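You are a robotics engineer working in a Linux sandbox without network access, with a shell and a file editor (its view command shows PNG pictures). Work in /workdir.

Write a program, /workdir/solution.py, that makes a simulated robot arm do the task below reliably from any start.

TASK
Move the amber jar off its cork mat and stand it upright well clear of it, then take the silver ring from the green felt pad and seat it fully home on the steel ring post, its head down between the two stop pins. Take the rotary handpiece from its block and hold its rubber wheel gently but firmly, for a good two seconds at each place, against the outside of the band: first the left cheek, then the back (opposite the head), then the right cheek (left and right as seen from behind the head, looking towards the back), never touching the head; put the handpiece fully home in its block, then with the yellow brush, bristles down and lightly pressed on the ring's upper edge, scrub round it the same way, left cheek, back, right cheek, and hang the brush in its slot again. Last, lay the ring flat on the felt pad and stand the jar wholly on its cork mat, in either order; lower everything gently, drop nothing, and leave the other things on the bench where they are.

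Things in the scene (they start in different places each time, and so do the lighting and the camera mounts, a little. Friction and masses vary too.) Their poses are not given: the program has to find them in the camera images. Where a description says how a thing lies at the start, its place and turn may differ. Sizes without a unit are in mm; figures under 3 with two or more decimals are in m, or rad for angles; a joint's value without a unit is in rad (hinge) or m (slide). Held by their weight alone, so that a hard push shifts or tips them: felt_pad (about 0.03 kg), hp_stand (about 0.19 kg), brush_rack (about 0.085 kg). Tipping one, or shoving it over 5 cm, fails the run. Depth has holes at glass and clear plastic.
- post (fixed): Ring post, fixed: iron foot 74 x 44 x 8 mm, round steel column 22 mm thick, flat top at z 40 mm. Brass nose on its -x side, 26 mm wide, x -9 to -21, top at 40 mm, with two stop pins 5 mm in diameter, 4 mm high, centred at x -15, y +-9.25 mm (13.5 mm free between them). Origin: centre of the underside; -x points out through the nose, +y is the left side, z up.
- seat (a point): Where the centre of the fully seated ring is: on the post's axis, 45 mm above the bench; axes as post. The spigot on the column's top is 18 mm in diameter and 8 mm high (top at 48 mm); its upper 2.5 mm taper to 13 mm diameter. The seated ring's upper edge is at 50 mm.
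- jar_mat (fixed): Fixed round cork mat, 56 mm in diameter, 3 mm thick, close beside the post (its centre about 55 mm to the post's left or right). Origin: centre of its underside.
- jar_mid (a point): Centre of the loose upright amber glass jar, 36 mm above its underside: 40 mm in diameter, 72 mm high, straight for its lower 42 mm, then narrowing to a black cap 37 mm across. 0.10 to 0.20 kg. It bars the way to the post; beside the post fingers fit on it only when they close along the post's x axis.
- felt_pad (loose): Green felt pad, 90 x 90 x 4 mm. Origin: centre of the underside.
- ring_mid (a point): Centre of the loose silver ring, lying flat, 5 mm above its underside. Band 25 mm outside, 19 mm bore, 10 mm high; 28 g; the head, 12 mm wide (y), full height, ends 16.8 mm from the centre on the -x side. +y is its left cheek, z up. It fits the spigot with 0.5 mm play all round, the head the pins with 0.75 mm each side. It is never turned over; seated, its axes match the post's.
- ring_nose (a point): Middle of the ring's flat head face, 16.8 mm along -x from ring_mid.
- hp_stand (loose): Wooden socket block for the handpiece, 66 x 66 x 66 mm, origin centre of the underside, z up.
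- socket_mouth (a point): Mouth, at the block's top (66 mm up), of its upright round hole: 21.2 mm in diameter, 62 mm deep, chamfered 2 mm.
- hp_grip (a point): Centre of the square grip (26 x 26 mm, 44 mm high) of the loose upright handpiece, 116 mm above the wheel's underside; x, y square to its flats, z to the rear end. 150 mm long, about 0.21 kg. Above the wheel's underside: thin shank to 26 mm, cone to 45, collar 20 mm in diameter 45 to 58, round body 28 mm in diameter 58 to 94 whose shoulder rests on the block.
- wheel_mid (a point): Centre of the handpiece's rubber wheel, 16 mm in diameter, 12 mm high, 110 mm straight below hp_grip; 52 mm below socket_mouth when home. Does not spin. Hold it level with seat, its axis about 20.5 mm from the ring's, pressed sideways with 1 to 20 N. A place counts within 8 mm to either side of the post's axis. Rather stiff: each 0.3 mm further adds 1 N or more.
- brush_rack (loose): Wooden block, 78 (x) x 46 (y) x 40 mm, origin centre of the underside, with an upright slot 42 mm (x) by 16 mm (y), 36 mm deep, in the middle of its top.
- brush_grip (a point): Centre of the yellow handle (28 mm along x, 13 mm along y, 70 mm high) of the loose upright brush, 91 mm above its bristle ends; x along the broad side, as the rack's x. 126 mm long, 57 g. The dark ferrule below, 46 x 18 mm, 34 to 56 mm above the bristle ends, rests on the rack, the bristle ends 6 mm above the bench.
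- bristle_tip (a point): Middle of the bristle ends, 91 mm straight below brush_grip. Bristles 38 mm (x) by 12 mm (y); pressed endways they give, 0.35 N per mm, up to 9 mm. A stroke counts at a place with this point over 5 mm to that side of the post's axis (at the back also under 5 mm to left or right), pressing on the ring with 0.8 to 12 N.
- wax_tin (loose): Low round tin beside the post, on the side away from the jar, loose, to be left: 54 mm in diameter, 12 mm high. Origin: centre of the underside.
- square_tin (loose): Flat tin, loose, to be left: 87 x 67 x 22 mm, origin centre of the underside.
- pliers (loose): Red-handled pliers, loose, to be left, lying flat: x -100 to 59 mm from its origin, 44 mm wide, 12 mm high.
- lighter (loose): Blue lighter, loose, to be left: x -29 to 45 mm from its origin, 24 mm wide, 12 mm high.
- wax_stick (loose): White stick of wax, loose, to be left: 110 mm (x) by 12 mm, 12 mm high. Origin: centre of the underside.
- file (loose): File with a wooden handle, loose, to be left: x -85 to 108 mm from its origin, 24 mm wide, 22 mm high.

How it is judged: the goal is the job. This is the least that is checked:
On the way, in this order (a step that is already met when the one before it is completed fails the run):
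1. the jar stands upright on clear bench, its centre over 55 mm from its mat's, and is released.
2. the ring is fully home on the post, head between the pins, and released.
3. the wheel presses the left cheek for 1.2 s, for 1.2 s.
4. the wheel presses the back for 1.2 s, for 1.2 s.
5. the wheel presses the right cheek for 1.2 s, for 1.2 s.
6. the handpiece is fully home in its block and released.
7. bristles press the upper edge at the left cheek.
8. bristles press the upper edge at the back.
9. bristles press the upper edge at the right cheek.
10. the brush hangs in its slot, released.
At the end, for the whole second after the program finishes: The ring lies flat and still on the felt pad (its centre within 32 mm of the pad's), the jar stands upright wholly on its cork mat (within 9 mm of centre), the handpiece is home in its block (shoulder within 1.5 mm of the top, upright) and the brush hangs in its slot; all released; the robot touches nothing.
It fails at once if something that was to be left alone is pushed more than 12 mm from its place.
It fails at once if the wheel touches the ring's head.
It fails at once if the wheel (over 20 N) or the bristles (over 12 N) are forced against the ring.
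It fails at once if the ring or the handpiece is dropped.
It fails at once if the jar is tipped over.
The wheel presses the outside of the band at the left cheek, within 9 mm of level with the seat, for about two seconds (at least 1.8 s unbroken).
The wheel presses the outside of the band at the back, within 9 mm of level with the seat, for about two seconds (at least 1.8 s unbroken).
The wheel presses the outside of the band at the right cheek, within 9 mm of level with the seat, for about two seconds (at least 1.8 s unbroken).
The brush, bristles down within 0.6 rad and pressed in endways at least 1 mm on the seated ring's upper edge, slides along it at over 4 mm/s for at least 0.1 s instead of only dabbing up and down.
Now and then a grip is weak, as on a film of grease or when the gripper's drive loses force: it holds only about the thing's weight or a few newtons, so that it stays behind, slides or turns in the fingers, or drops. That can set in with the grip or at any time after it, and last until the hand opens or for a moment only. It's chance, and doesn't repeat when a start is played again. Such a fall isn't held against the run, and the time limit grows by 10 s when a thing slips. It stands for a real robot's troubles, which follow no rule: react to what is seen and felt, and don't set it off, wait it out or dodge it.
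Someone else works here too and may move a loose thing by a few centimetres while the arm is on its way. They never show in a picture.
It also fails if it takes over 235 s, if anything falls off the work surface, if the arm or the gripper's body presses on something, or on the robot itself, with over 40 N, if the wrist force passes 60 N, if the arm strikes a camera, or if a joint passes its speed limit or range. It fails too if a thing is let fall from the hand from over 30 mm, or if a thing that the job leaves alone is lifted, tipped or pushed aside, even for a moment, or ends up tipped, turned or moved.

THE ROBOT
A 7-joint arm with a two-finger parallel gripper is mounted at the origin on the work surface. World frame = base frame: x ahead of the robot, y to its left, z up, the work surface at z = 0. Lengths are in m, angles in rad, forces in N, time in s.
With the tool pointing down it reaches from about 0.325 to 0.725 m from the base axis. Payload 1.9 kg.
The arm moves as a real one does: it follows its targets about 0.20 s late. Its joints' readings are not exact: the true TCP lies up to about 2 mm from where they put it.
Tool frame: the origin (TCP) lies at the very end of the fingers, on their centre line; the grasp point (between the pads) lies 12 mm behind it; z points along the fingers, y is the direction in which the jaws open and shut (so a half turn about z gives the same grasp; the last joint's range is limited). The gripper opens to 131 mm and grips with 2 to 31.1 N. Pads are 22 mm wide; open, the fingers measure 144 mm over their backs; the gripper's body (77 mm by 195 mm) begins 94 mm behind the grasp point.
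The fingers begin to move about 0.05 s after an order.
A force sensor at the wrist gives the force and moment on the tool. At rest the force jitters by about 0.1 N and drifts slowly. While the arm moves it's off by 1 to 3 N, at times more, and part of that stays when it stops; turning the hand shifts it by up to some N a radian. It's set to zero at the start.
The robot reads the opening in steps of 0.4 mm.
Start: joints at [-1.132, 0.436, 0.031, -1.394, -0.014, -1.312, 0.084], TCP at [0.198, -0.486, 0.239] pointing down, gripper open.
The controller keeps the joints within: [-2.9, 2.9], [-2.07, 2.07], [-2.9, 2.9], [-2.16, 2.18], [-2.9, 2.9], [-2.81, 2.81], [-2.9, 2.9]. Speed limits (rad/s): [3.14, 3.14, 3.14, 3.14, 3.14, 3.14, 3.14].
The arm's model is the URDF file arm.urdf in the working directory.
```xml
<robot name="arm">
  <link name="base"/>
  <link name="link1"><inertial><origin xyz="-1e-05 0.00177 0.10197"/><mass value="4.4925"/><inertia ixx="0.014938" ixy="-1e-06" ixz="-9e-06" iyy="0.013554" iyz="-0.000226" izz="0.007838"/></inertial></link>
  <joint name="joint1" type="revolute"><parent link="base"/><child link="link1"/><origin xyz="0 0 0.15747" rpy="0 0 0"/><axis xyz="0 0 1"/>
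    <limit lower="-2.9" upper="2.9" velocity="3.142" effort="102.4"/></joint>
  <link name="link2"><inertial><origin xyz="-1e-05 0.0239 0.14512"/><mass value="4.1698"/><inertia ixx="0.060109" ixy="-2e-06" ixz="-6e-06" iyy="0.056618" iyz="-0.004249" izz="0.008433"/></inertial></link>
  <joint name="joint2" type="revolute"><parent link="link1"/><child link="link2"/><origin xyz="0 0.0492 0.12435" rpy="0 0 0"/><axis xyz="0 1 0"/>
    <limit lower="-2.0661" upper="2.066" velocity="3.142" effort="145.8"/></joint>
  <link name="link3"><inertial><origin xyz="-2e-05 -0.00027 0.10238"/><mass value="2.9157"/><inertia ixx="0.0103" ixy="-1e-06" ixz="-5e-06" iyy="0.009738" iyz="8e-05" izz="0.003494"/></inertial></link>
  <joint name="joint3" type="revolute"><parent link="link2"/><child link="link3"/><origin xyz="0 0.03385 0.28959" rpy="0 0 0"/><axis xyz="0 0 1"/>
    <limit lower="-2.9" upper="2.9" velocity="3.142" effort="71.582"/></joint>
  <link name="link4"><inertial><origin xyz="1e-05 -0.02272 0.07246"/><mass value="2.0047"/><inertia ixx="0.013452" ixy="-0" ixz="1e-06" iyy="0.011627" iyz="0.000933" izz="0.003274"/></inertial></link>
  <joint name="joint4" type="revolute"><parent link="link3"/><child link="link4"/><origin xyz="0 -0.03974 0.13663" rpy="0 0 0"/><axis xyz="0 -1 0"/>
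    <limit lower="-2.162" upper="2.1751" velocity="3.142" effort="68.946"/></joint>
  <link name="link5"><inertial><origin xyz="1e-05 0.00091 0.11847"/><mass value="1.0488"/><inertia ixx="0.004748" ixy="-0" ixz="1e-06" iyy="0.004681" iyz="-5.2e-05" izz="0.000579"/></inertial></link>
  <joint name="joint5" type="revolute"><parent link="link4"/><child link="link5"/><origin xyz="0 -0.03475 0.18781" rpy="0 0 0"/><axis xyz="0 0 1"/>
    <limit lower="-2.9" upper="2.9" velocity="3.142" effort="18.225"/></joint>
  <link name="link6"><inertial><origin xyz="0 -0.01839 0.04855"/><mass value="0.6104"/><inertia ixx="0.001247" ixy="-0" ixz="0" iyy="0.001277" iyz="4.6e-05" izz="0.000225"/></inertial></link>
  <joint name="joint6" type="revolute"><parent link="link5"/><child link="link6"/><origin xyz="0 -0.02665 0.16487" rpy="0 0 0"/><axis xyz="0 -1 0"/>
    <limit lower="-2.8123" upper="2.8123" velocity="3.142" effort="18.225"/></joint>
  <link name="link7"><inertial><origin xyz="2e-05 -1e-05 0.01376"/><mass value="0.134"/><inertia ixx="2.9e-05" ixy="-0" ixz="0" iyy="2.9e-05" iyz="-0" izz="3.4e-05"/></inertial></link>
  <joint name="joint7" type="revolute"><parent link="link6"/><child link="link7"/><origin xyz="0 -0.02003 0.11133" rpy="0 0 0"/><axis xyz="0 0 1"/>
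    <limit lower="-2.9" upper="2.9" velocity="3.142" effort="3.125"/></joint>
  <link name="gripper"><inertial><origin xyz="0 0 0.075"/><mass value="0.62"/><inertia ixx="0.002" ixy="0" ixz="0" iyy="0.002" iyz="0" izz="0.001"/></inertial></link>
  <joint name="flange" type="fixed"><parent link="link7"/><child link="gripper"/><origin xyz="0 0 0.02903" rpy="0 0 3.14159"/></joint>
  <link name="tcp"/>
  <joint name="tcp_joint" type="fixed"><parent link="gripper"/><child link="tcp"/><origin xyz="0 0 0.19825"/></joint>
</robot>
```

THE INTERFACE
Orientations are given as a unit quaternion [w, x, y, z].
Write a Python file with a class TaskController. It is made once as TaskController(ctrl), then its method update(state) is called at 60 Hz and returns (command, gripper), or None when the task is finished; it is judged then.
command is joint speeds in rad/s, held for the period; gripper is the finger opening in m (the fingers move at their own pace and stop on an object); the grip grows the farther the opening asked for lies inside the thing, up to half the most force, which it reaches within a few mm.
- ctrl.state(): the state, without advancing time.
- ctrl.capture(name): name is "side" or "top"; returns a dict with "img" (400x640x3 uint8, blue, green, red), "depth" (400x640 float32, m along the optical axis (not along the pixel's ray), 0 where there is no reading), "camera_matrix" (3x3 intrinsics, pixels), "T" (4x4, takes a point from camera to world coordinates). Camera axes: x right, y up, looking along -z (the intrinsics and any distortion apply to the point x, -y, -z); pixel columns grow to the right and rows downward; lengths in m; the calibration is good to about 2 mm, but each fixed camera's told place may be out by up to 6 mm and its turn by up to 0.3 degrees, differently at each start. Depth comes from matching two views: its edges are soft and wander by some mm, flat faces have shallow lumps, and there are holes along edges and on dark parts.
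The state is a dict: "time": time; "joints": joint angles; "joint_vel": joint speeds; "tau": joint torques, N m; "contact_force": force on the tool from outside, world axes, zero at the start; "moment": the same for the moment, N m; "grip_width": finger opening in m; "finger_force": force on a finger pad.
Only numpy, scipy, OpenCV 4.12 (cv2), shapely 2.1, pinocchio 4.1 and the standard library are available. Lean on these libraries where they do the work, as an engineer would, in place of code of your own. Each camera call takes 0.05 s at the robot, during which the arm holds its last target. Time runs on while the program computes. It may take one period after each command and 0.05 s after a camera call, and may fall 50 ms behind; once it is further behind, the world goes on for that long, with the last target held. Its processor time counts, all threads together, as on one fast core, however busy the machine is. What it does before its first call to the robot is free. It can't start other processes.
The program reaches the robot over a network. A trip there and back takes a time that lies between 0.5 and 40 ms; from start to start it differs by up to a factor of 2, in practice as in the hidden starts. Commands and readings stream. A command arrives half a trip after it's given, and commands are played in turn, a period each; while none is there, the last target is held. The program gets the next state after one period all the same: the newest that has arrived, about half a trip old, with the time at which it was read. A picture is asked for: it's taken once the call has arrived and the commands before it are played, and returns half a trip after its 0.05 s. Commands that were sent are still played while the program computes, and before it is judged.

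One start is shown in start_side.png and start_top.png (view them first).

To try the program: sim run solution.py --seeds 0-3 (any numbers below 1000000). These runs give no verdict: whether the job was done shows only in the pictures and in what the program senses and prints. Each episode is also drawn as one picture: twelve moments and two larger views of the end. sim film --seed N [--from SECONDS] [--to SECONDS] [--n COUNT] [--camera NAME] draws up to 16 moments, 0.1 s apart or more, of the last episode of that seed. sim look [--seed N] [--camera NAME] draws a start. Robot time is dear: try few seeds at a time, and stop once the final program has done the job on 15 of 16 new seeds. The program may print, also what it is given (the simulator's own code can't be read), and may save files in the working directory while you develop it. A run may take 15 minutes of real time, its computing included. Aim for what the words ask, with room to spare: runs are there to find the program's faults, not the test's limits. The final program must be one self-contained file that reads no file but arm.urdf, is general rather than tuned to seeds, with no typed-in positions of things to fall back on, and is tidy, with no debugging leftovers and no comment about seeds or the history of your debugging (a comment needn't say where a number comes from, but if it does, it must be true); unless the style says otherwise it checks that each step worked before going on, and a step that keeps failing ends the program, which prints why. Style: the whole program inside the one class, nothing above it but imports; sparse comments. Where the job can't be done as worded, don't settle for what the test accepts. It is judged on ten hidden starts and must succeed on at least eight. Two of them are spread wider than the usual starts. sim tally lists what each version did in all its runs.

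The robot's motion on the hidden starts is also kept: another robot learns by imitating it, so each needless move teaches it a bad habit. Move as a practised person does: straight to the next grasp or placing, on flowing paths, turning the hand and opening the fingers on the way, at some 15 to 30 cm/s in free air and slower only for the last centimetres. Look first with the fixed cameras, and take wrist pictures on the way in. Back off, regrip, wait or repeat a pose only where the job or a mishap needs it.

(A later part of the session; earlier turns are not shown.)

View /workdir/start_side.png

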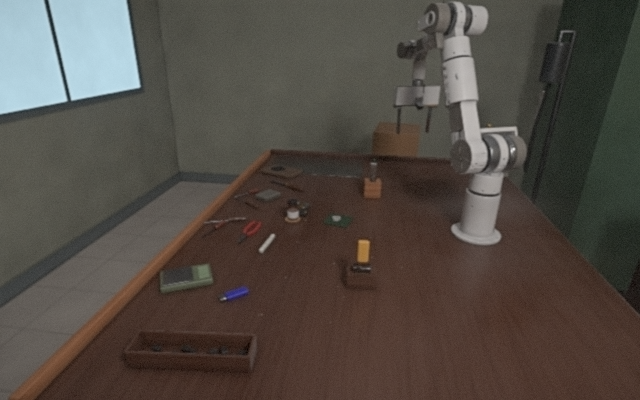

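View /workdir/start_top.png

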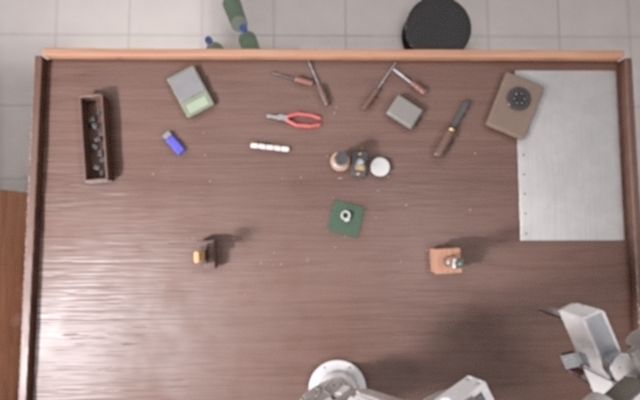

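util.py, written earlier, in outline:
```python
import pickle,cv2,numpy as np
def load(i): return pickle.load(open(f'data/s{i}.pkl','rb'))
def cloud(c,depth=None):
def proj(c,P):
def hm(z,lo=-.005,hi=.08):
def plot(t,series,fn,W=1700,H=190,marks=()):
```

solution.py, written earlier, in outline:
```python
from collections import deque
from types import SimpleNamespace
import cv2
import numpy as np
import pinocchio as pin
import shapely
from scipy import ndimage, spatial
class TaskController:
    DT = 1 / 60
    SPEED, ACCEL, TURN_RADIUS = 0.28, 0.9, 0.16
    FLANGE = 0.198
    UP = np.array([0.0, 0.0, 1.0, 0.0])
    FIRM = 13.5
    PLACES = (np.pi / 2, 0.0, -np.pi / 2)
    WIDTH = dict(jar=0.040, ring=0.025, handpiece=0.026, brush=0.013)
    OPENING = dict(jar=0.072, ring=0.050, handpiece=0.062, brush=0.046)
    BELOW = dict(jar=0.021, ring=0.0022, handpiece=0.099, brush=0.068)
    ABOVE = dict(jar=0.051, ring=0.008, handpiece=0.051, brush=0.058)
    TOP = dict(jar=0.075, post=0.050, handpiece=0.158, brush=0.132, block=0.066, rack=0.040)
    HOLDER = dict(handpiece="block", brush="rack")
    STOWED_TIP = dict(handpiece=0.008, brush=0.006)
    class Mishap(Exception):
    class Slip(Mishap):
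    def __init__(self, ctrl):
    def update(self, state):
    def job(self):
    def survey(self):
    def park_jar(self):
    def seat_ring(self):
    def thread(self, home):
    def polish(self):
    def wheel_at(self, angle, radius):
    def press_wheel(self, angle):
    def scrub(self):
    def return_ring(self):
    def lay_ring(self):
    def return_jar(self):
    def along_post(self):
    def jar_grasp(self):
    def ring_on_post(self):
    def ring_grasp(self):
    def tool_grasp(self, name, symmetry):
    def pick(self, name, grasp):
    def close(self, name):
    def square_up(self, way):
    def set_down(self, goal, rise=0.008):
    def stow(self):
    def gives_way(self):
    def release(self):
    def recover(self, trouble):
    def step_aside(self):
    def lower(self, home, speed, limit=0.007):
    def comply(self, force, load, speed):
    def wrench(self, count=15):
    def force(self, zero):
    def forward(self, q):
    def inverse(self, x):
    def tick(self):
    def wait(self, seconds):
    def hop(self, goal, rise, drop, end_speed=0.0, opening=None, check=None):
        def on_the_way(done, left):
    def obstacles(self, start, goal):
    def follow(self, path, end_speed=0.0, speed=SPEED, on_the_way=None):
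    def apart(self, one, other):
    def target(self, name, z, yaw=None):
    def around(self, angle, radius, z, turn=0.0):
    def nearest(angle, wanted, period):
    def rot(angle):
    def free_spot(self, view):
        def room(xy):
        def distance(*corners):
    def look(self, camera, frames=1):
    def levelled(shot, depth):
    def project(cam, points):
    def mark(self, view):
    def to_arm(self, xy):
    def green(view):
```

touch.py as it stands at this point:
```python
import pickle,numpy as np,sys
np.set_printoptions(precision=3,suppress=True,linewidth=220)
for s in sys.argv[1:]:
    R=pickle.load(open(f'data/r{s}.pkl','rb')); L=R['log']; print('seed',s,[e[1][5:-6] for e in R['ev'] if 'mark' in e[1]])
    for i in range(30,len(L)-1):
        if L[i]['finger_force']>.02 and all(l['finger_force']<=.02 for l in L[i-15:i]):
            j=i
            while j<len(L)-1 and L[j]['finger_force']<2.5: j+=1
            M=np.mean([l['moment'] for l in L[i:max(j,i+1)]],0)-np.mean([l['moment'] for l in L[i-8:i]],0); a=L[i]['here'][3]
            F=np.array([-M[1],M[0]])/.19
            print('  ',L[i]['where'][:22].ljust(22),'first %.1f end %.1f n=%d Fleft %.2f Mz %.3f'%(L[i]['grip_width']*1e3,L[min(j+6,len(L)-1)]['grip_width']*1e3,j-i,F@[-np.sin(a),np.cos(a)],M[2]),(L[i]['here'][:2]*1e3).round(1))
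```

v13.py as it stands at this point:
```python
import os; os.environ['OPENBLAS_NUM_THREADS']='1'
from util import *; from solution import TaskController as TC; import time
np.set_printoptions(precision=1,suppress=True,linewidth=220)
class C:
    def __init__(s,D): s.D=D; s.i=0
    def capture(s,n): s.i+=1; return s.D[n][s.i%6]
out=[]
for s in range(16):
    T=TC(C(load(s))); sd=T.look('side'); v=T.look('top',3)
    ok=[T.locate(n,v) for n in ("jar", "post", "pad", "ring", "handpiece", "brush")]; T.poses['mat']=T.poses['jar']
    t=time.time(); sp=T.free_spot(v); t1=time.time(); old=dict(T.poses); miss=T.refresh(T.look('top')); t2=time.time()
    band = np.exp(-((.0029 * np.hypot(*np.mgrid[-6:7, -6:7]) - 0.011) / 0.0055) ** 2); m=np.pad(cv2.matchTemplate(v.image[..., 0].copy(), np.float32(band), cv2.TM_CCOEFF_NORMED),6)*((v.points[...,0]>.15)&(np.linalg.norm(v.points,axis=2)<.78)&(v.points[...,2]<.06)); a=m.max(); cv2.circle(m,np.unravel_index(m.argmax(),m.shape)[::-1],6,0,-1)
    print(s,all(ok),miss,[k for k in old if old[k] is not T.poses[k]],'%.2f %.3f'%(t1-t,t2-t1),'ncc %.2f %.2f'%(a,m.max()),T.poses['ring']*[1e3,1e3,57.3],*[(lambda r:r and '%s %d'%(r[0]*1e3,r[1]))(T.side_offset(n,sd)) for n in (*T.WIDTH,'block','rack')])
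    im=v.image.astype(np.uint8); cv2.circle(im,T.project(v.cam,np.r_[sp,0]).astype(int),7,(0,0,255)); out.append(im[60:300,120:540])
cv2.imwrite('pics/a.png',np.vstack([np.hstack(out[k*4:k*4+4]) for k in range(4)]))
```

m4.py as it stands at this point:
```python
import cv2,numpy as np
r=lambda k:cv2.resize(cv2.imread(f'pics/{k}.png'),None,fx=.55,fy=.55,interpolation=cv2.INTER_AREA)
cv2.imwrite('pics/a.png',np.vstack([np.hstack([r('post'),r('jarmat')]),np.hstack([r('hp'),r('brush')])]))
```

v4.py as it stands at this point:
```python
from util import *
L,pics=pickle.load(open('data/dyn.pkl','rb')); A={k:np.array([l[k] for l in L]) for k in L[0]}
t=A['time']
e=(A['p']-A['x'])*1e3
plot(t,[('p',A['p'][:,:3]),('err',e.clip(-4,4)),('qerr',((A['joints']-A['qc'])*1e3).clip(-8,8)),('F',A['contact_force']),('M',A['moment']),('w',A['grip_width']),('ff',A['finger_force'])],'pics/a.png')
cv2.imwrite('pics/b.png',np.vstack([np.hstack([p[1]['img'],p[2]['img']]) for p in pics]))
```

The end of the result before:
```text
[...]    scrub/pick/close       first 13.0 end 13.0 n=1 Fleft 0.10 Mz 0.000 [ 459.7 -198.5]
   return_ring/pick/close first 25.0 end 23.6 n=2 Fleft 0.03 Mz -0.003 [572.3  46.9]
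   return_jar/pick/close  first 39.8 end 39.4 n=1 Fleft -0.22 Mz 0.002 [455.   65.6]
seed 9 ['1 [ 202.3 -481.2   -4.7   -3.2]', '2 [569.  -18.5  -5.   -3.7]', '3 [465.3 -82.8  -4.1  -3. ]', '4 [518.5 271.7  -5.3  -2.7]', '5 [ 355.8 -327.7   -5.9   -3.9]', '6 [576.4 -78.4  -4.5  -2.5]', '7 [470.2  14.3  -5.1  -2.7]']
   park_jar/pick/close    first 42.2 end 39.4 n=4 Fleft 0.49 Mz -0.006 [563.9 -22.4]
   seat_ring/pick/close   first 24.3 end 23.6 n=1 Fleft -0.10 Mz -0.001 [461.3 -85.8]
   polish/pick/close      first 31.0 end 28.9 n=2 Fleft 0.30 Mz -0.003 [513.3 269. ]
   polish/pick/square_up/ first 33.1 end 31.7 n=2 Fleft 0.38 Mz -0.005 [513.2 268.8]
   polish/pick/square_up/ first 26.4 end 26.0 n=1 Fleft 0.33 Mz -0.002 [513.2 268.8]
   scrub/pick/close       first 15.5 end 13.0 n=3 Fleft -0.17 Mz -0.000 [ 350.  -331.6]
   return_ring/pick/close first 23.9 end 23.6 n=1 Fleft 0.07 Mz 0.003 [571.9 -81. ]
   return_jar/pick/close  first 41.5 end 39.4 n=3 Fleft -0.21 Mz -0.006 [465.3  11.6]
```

```bash
cd /workdir; cat >> util.py <<'E'
def replay(s):
    from solution import TaskController as TC
    class C:
        def capture(s,n): return s.q.pop(0)
    R=pickle.load(open(f'data/r{s}.pkl','rb')); c=C(); T=TC(c); P=R['pics']; c.q=[p[2] for p in P]
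    V=[('side',P[0][1],T.look('side')),('top',P[1][1],T.look('top',3))]+[(n,st,T.look(n)) for n,st,_ in P[4:]]
    T.marks=R['marks']; T.poses=dict(R['poses']); return R,T,V
E
cat > v14.py <<'E'
import os; os.environ['OPENBLAS_NUM_THREADS']='1'
from util import *
np.set_printoptions(precision=1,suppress=True,linewidth=220)
out=[];df=[];G=[]
for s in (1,2,4,5,6,7,8,9):
    R,T,V=replay(s); L=R['log']; tops=[v for v in V if v[0]=='top']
    df.append(np.clip(abs(tops[0][2].image-tops[-1][2].image)*3,0,255).astype(np.uint8)[50:320,100:550])
    i=next(i for i,l in enumerate(L) if l['finger_force']>.02); g=L[i]['here']; M=np.mean([l['moment'] for l in L[i:i+3]],0)-np.mean([l['moment'] for l in L[i-8:i]],0)
    u=T.rot(g[3])[:,1]; off=np.sign(np.array([-M[1],M[0]])@u)*(L[i]['grip_width']-.0394)/2
    cam=lambda p:2*p-T.to_arm(p)
    j0=cam(g[:2]+off*u); rel=next(l for l in L if l['where']=='park_jar/set_down/release'); j1=cam(rel['here'][:2]); u1=T.rot(rel['here'][3])[:,1]
    vis=[v[2] for v in tops if rel['time']<v[1]['time']<L[-1]['time']-8 and not T.hidden('jar',v[2],j1)]
    print(s,'mat in post',(T.poses['mat']-T.poses['post'])[:2]@T.rot(T.poses['post'][2])*1e3,'jar-mat',(j0-T.poses['mat'][:2])*1e3,[[(c-j1)*1e3 for c in T.candidates('jar',v)] for v in vis])
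    G.append((tops[0][2],j0,u,.075)); G.append((vis[0],j1,u1,.072)); col=[]
    for v,j,_,z in G[-2:]:
        a=np.linspace(.04,-.04,221); X,Y=np.meshgrid(a,a,indexing='ij'); px=T.project(v.cam,np.dstack([X+j[0],Y+j[1],X*0+z])).astype(np.float32)
        for im in (cv2.remap(v.image,px,None,cv2.INTER_CUBIC).clip(0,255).astype(np.uint8),cv2.remap(hm(v.points[...,2]),px,None,cv2.INTER_NEAREST)):
            for k in range(0,360,30): cv2.ellipse(im,(110,110),(51,51),0,k,k+6,(255,255,255))
            col.append(im)
    out.append(np.vstack(col))
cv2.imwrite('pics/a.png',np.hstack(out)); cv2.imwrite('pics/b.png',np.vstack([np.hstack(df[:4]),np.hstack(df[4:])])); pickle.dump(G,open('data/jarG.pkl','wb'))
E
python3 v14.py | sed 's/array//g'
```

View /workdir/pics/a.png

View /workdir/pics/b.png

```text
1 mat in post [  1.2 -60.2] jar-mat [1.6 0.6] [[([-2.3, -1.1])], [([-2.3, -1.3])], [([-2.2, -2.9])], [([-4.3, -1.8])]]
2 mat in post [ -1.7 -58.3] jar-mat [ 0.4 -2.5] [[([-3.4,  3.3])], [([-3.9,  2.2])], [([-3.3,  2.4])], [([-3.6,  1. ])], [([-3.5,  2.8])], [([-3.6,  0.9])], [([-2.6,  2.9])]]
4 mat in post [  5.6 -58.8] jar-mat [-0.  -0.9] [[([-6. ,  2.2])], [([-5.8,  3.1])], [([-5.6,  1.6])], [([-6.5,  1.8])], [([-5.5,  4.6])], [([-4.7,  3.4])], [([-7.1,  2.1])], [([-6.7,  2.1])], [([-6.1,  2.8])], [([-6. ,  2.3])]]
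5 mat in post [-4.6 54.9] jar-mat [1.5 1.8] [[([-2. , -1.6])], [([-1.1, -1.6])], [([-0.2, -0.7])], [([-1.3, -1.7])]]
6 mat in post [ 6.7 55.2] jar-mat [ 2.  -0.5] [[([-3.8, -1.3])], [([-3.5, -2.4])], [([-4.8, -1.8]), ([-132.5,  171.8])], [([-4.8, -0.8])], [([-4.,  0.]), ([-134.6,  170.2])], [([-3.8, -2.4])], [([-4.9, -2.3])], [([-4.5, -2.3])], [([-4.7, -0.5])]]
7 mat in post [  3.5 -58.5] jar-mat [-1.2 -2.5] [[([-3.1,  2.1])], [([-4.8,  1.2])], [([-5.5,  0.3])], [([-2.3,  0.7])], [([-3.9,  0.6])], [([-2.9,  1.6])]]
8 mat in post [ 5.7 54.6] jar-mat [-0.2 -1.1] [[([-2.2, -0.3])], [([-3.2, -1.9])], [([-1.2, -0.5])], [([-1.7, -0.7])]]
9 mat in post [ 3.  56.2] jar-mat [1.5 2.5] [[([-2.4, -1.9])], [([-2.6, -3.6])], [([-3.1, -0.7])], [([-3.4, -0.7])], [([-2.2, -2.8])], [([-2.4, -0.3])]]
```

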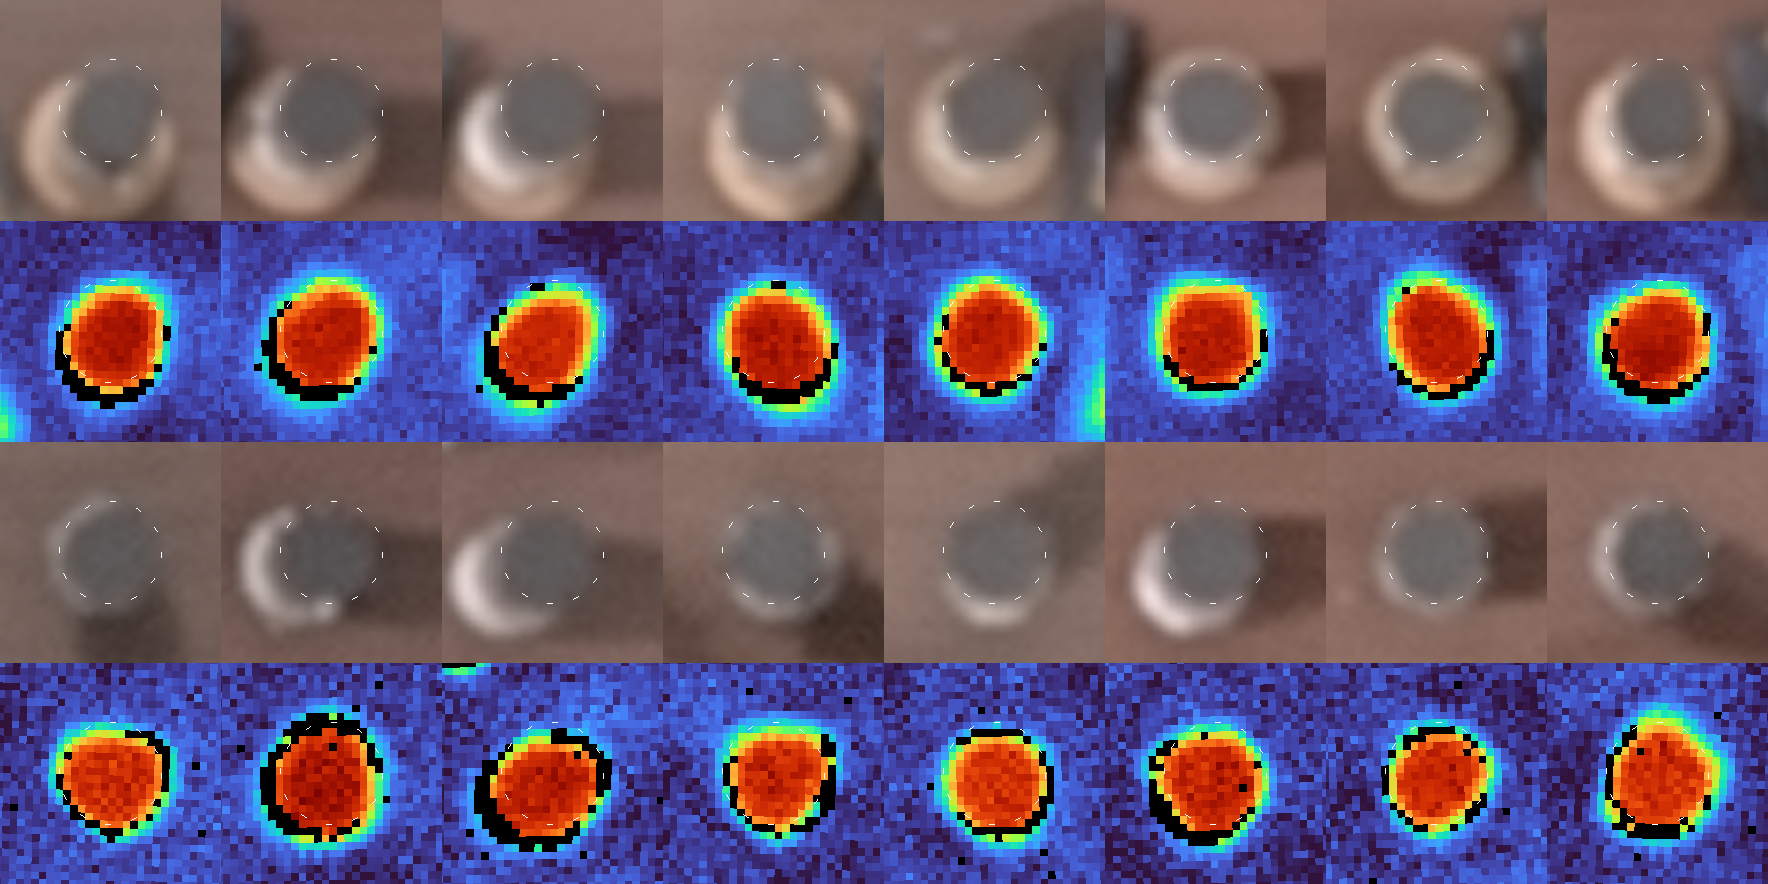

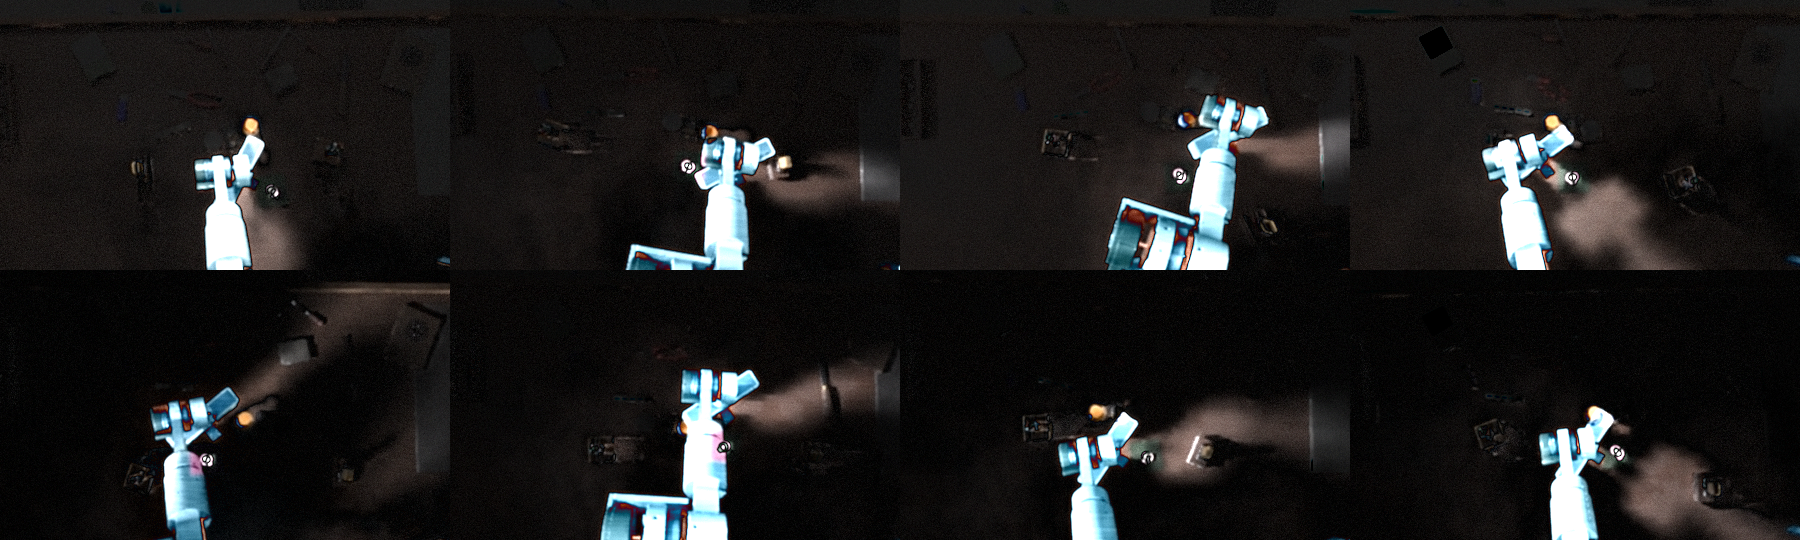

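```bash
cd /workdir; cat > v15.py <<'E'
import os,itertools; os.environ['OPENBLAS_NUM_THREADS']='1'
from util import *; from solution import TaskController as TC
from types import SimpleNamespace as NS
from multiprocessing import Pool
np.set_printoptions(precision=1,suppress=True,linewidth=220)
G=pickle.load(open('data/jarG.pkl','rb')); T=TC(None); disc,box=T.disc,T.box
rough=[min(T.candidates('jar',g[0]),key=lambda c:np.linalg.norm(c-g[1])) for g in G]
def ev(a):
    r,z0,zl,sh,shaded,grain,rim=a
    parts=[disc(20,4,zl,1)]+([disc(19.5,zl+1,46,sh)] if sh else [])+[disc(r,z0,73,2)]
    S=NS(parts=parts,shaded=shaded,rim=rim,grain=grain,period=0); E=[]
    for (v,j,u,z),c in zip(G,rough):
        p=[*c,0]
        for n in (3,6,6): p,_=T.fit(v,S,p,n)
        E.append(p[:2]-j)
    E=np.array(E)*1e3; al=np.array([e@g[2] for e,g in zip(E,G)]); return np.sqrt((al**2).mean()),np.sqrt((E**2).mean()),a,al
if __name__=='__main__':
    for r in sorted(Pool(4).map(ev,list(itertools.product((17,18.3),(58,66,72),(30,40),(0,2,3),([],[1]),(6,10),(2,)))),key=lambda r:r[0]+r[1])[:8]: print('%.2f %.2f'%r[:2],*r[2:])
    truth={1:-11,2:0,4:0,5:9,6:13,7:0,8:0,9:-8}
    for s in truth:
        R,T2,V=replay(s); v=V[1][2]; T2.poses={}; T2.locate('handpiece',v); p=T2.poses['handpiece']; o=[]
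        for hw,rc,shd,gr in ((13,11,[],4),(13,11,[],6),(12.5,12,[],4),(13,12,[2],4),(13,10,[],5)):
            sh=NS(parts=[disc(14,66,102,1),box(-hw,hw,hw,102,146,2,3),disc(rc,146,156,4),disc(5,156,158,5)],shaded=shd,rim=2,grain=gr,period=1)
            o.append([(T2.fit(v,sh,p,n)[0][2]-p[2])*57.3 for n in (2,6)])
        print(s,truth[s],np.array(o).T.ravel())
E
python3 v15.py
```

```text
1.15 1.44 (18.3, 66, 40, 2, [1], 6, 2) [-0.9 -2.   0.8 -0.6  1.9  0.   1.8 -0.2  0.7 -0.3  1.3  0.5 -0.6 -0.6 -0.8 -2. ]
1.15 1.44 (18.3, 58, 40, 2, [1], 6, 2) [-0.9 -2.   0.8 -0.6  1.9 -0.1  1.8 -0.2  0.7 -0.3  1.3  0.5 -0.6 -0.6 -0.8 -2. ]
1.17 1.45 (18.3, 72, 40, 2, [1], 6, 2) [-0.9 -2.   1.  -0.6  1.9 -0.3  2.  -0.2  0.7 -0.3  1.3  0.5 -0.6 -0.6 -0.8 -2. ]
1.21 1.56 (18.3, 72, 40, 2, [1], 10, 2) [ 0.1 -1.5  0.5 -1.   1.6 -0.3  3.  -1.   0.6 -0.3  0.6 -0.2 -1.4 -0.9 -0.1 -1.8]
1.22 1.56 (18.3, 58, 40, 2, [1], 10, 2) [ 0.1 -1.5  0.6 -1.1  1.7 -0.4  3.  -1.   0.6 -0.3  0.6 -0.2 -1.4 -0.9 -0.1 -1.8]
1.22 1.56 (18.3, 66, 40, 2, [1], 10, 2) [ 0.1 -1.5  0.6 -1.1  1.7 -0.3  3.  -1.   0.6 -0.3  0.6 -0.2 -1.4 -0.9 -0.1 -1.8]
1.35 1.53 (18.3, 66, 40, 2, [], 6, 2) [-0.2 -1.8  1.  -1.4  2.3 -1.6  2.5 -0.4  0.5  0.   1.4 -0.1 -0.5 -0.7 -0.6 -2.3]
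1.35 1.53 (18.3, 58, 40, 2, [], 6, 2) [-0.2 -1.8  1.  -1.4  2.3 -1.7  2.5 -0.4  0.5  0.   1.4 -0.1 -0.5 -0.7 -0.6 -2.3]
1 -11 [-15.6 -18.2 -16.5 -18.3 -14.9 -34.1 -44.9 -30.8 -34.  -18.7]
2 0 [-0.6 -0.6  0.8  0.8 -1.7 -0.1 -2.2  1.3  0.9 -0.7]
4 0 [ -3.   -3.4  -2.9  -2.9  -6.1  -5.6  -6.7  -7.1  -1.2 -11.4]
5 9 [ 3.4 -1.5  5.2  4.8  4.7  6.1 -1.5  8.3  8.2  6.6]
6 13 [ 6.9  4.5  9.6  9.6  1.4 16.8 22.  14.1 17.2  1.2]
7 0 [ 0.8 -2.6 -1.6  2.5  2.6 -4.4 -3.5 -0.4  3.2  0.1]
8 0 [-3.3 -2.2 -1.7 11.3 -1.4 -9.8 -7.1 -5.7 11.5 -4.8]
9 -8 [ -8.1  -7.4  -7.5  -6.6  -6.  -16.5 -17.9 -12.9 -17.3  -7.1]
```

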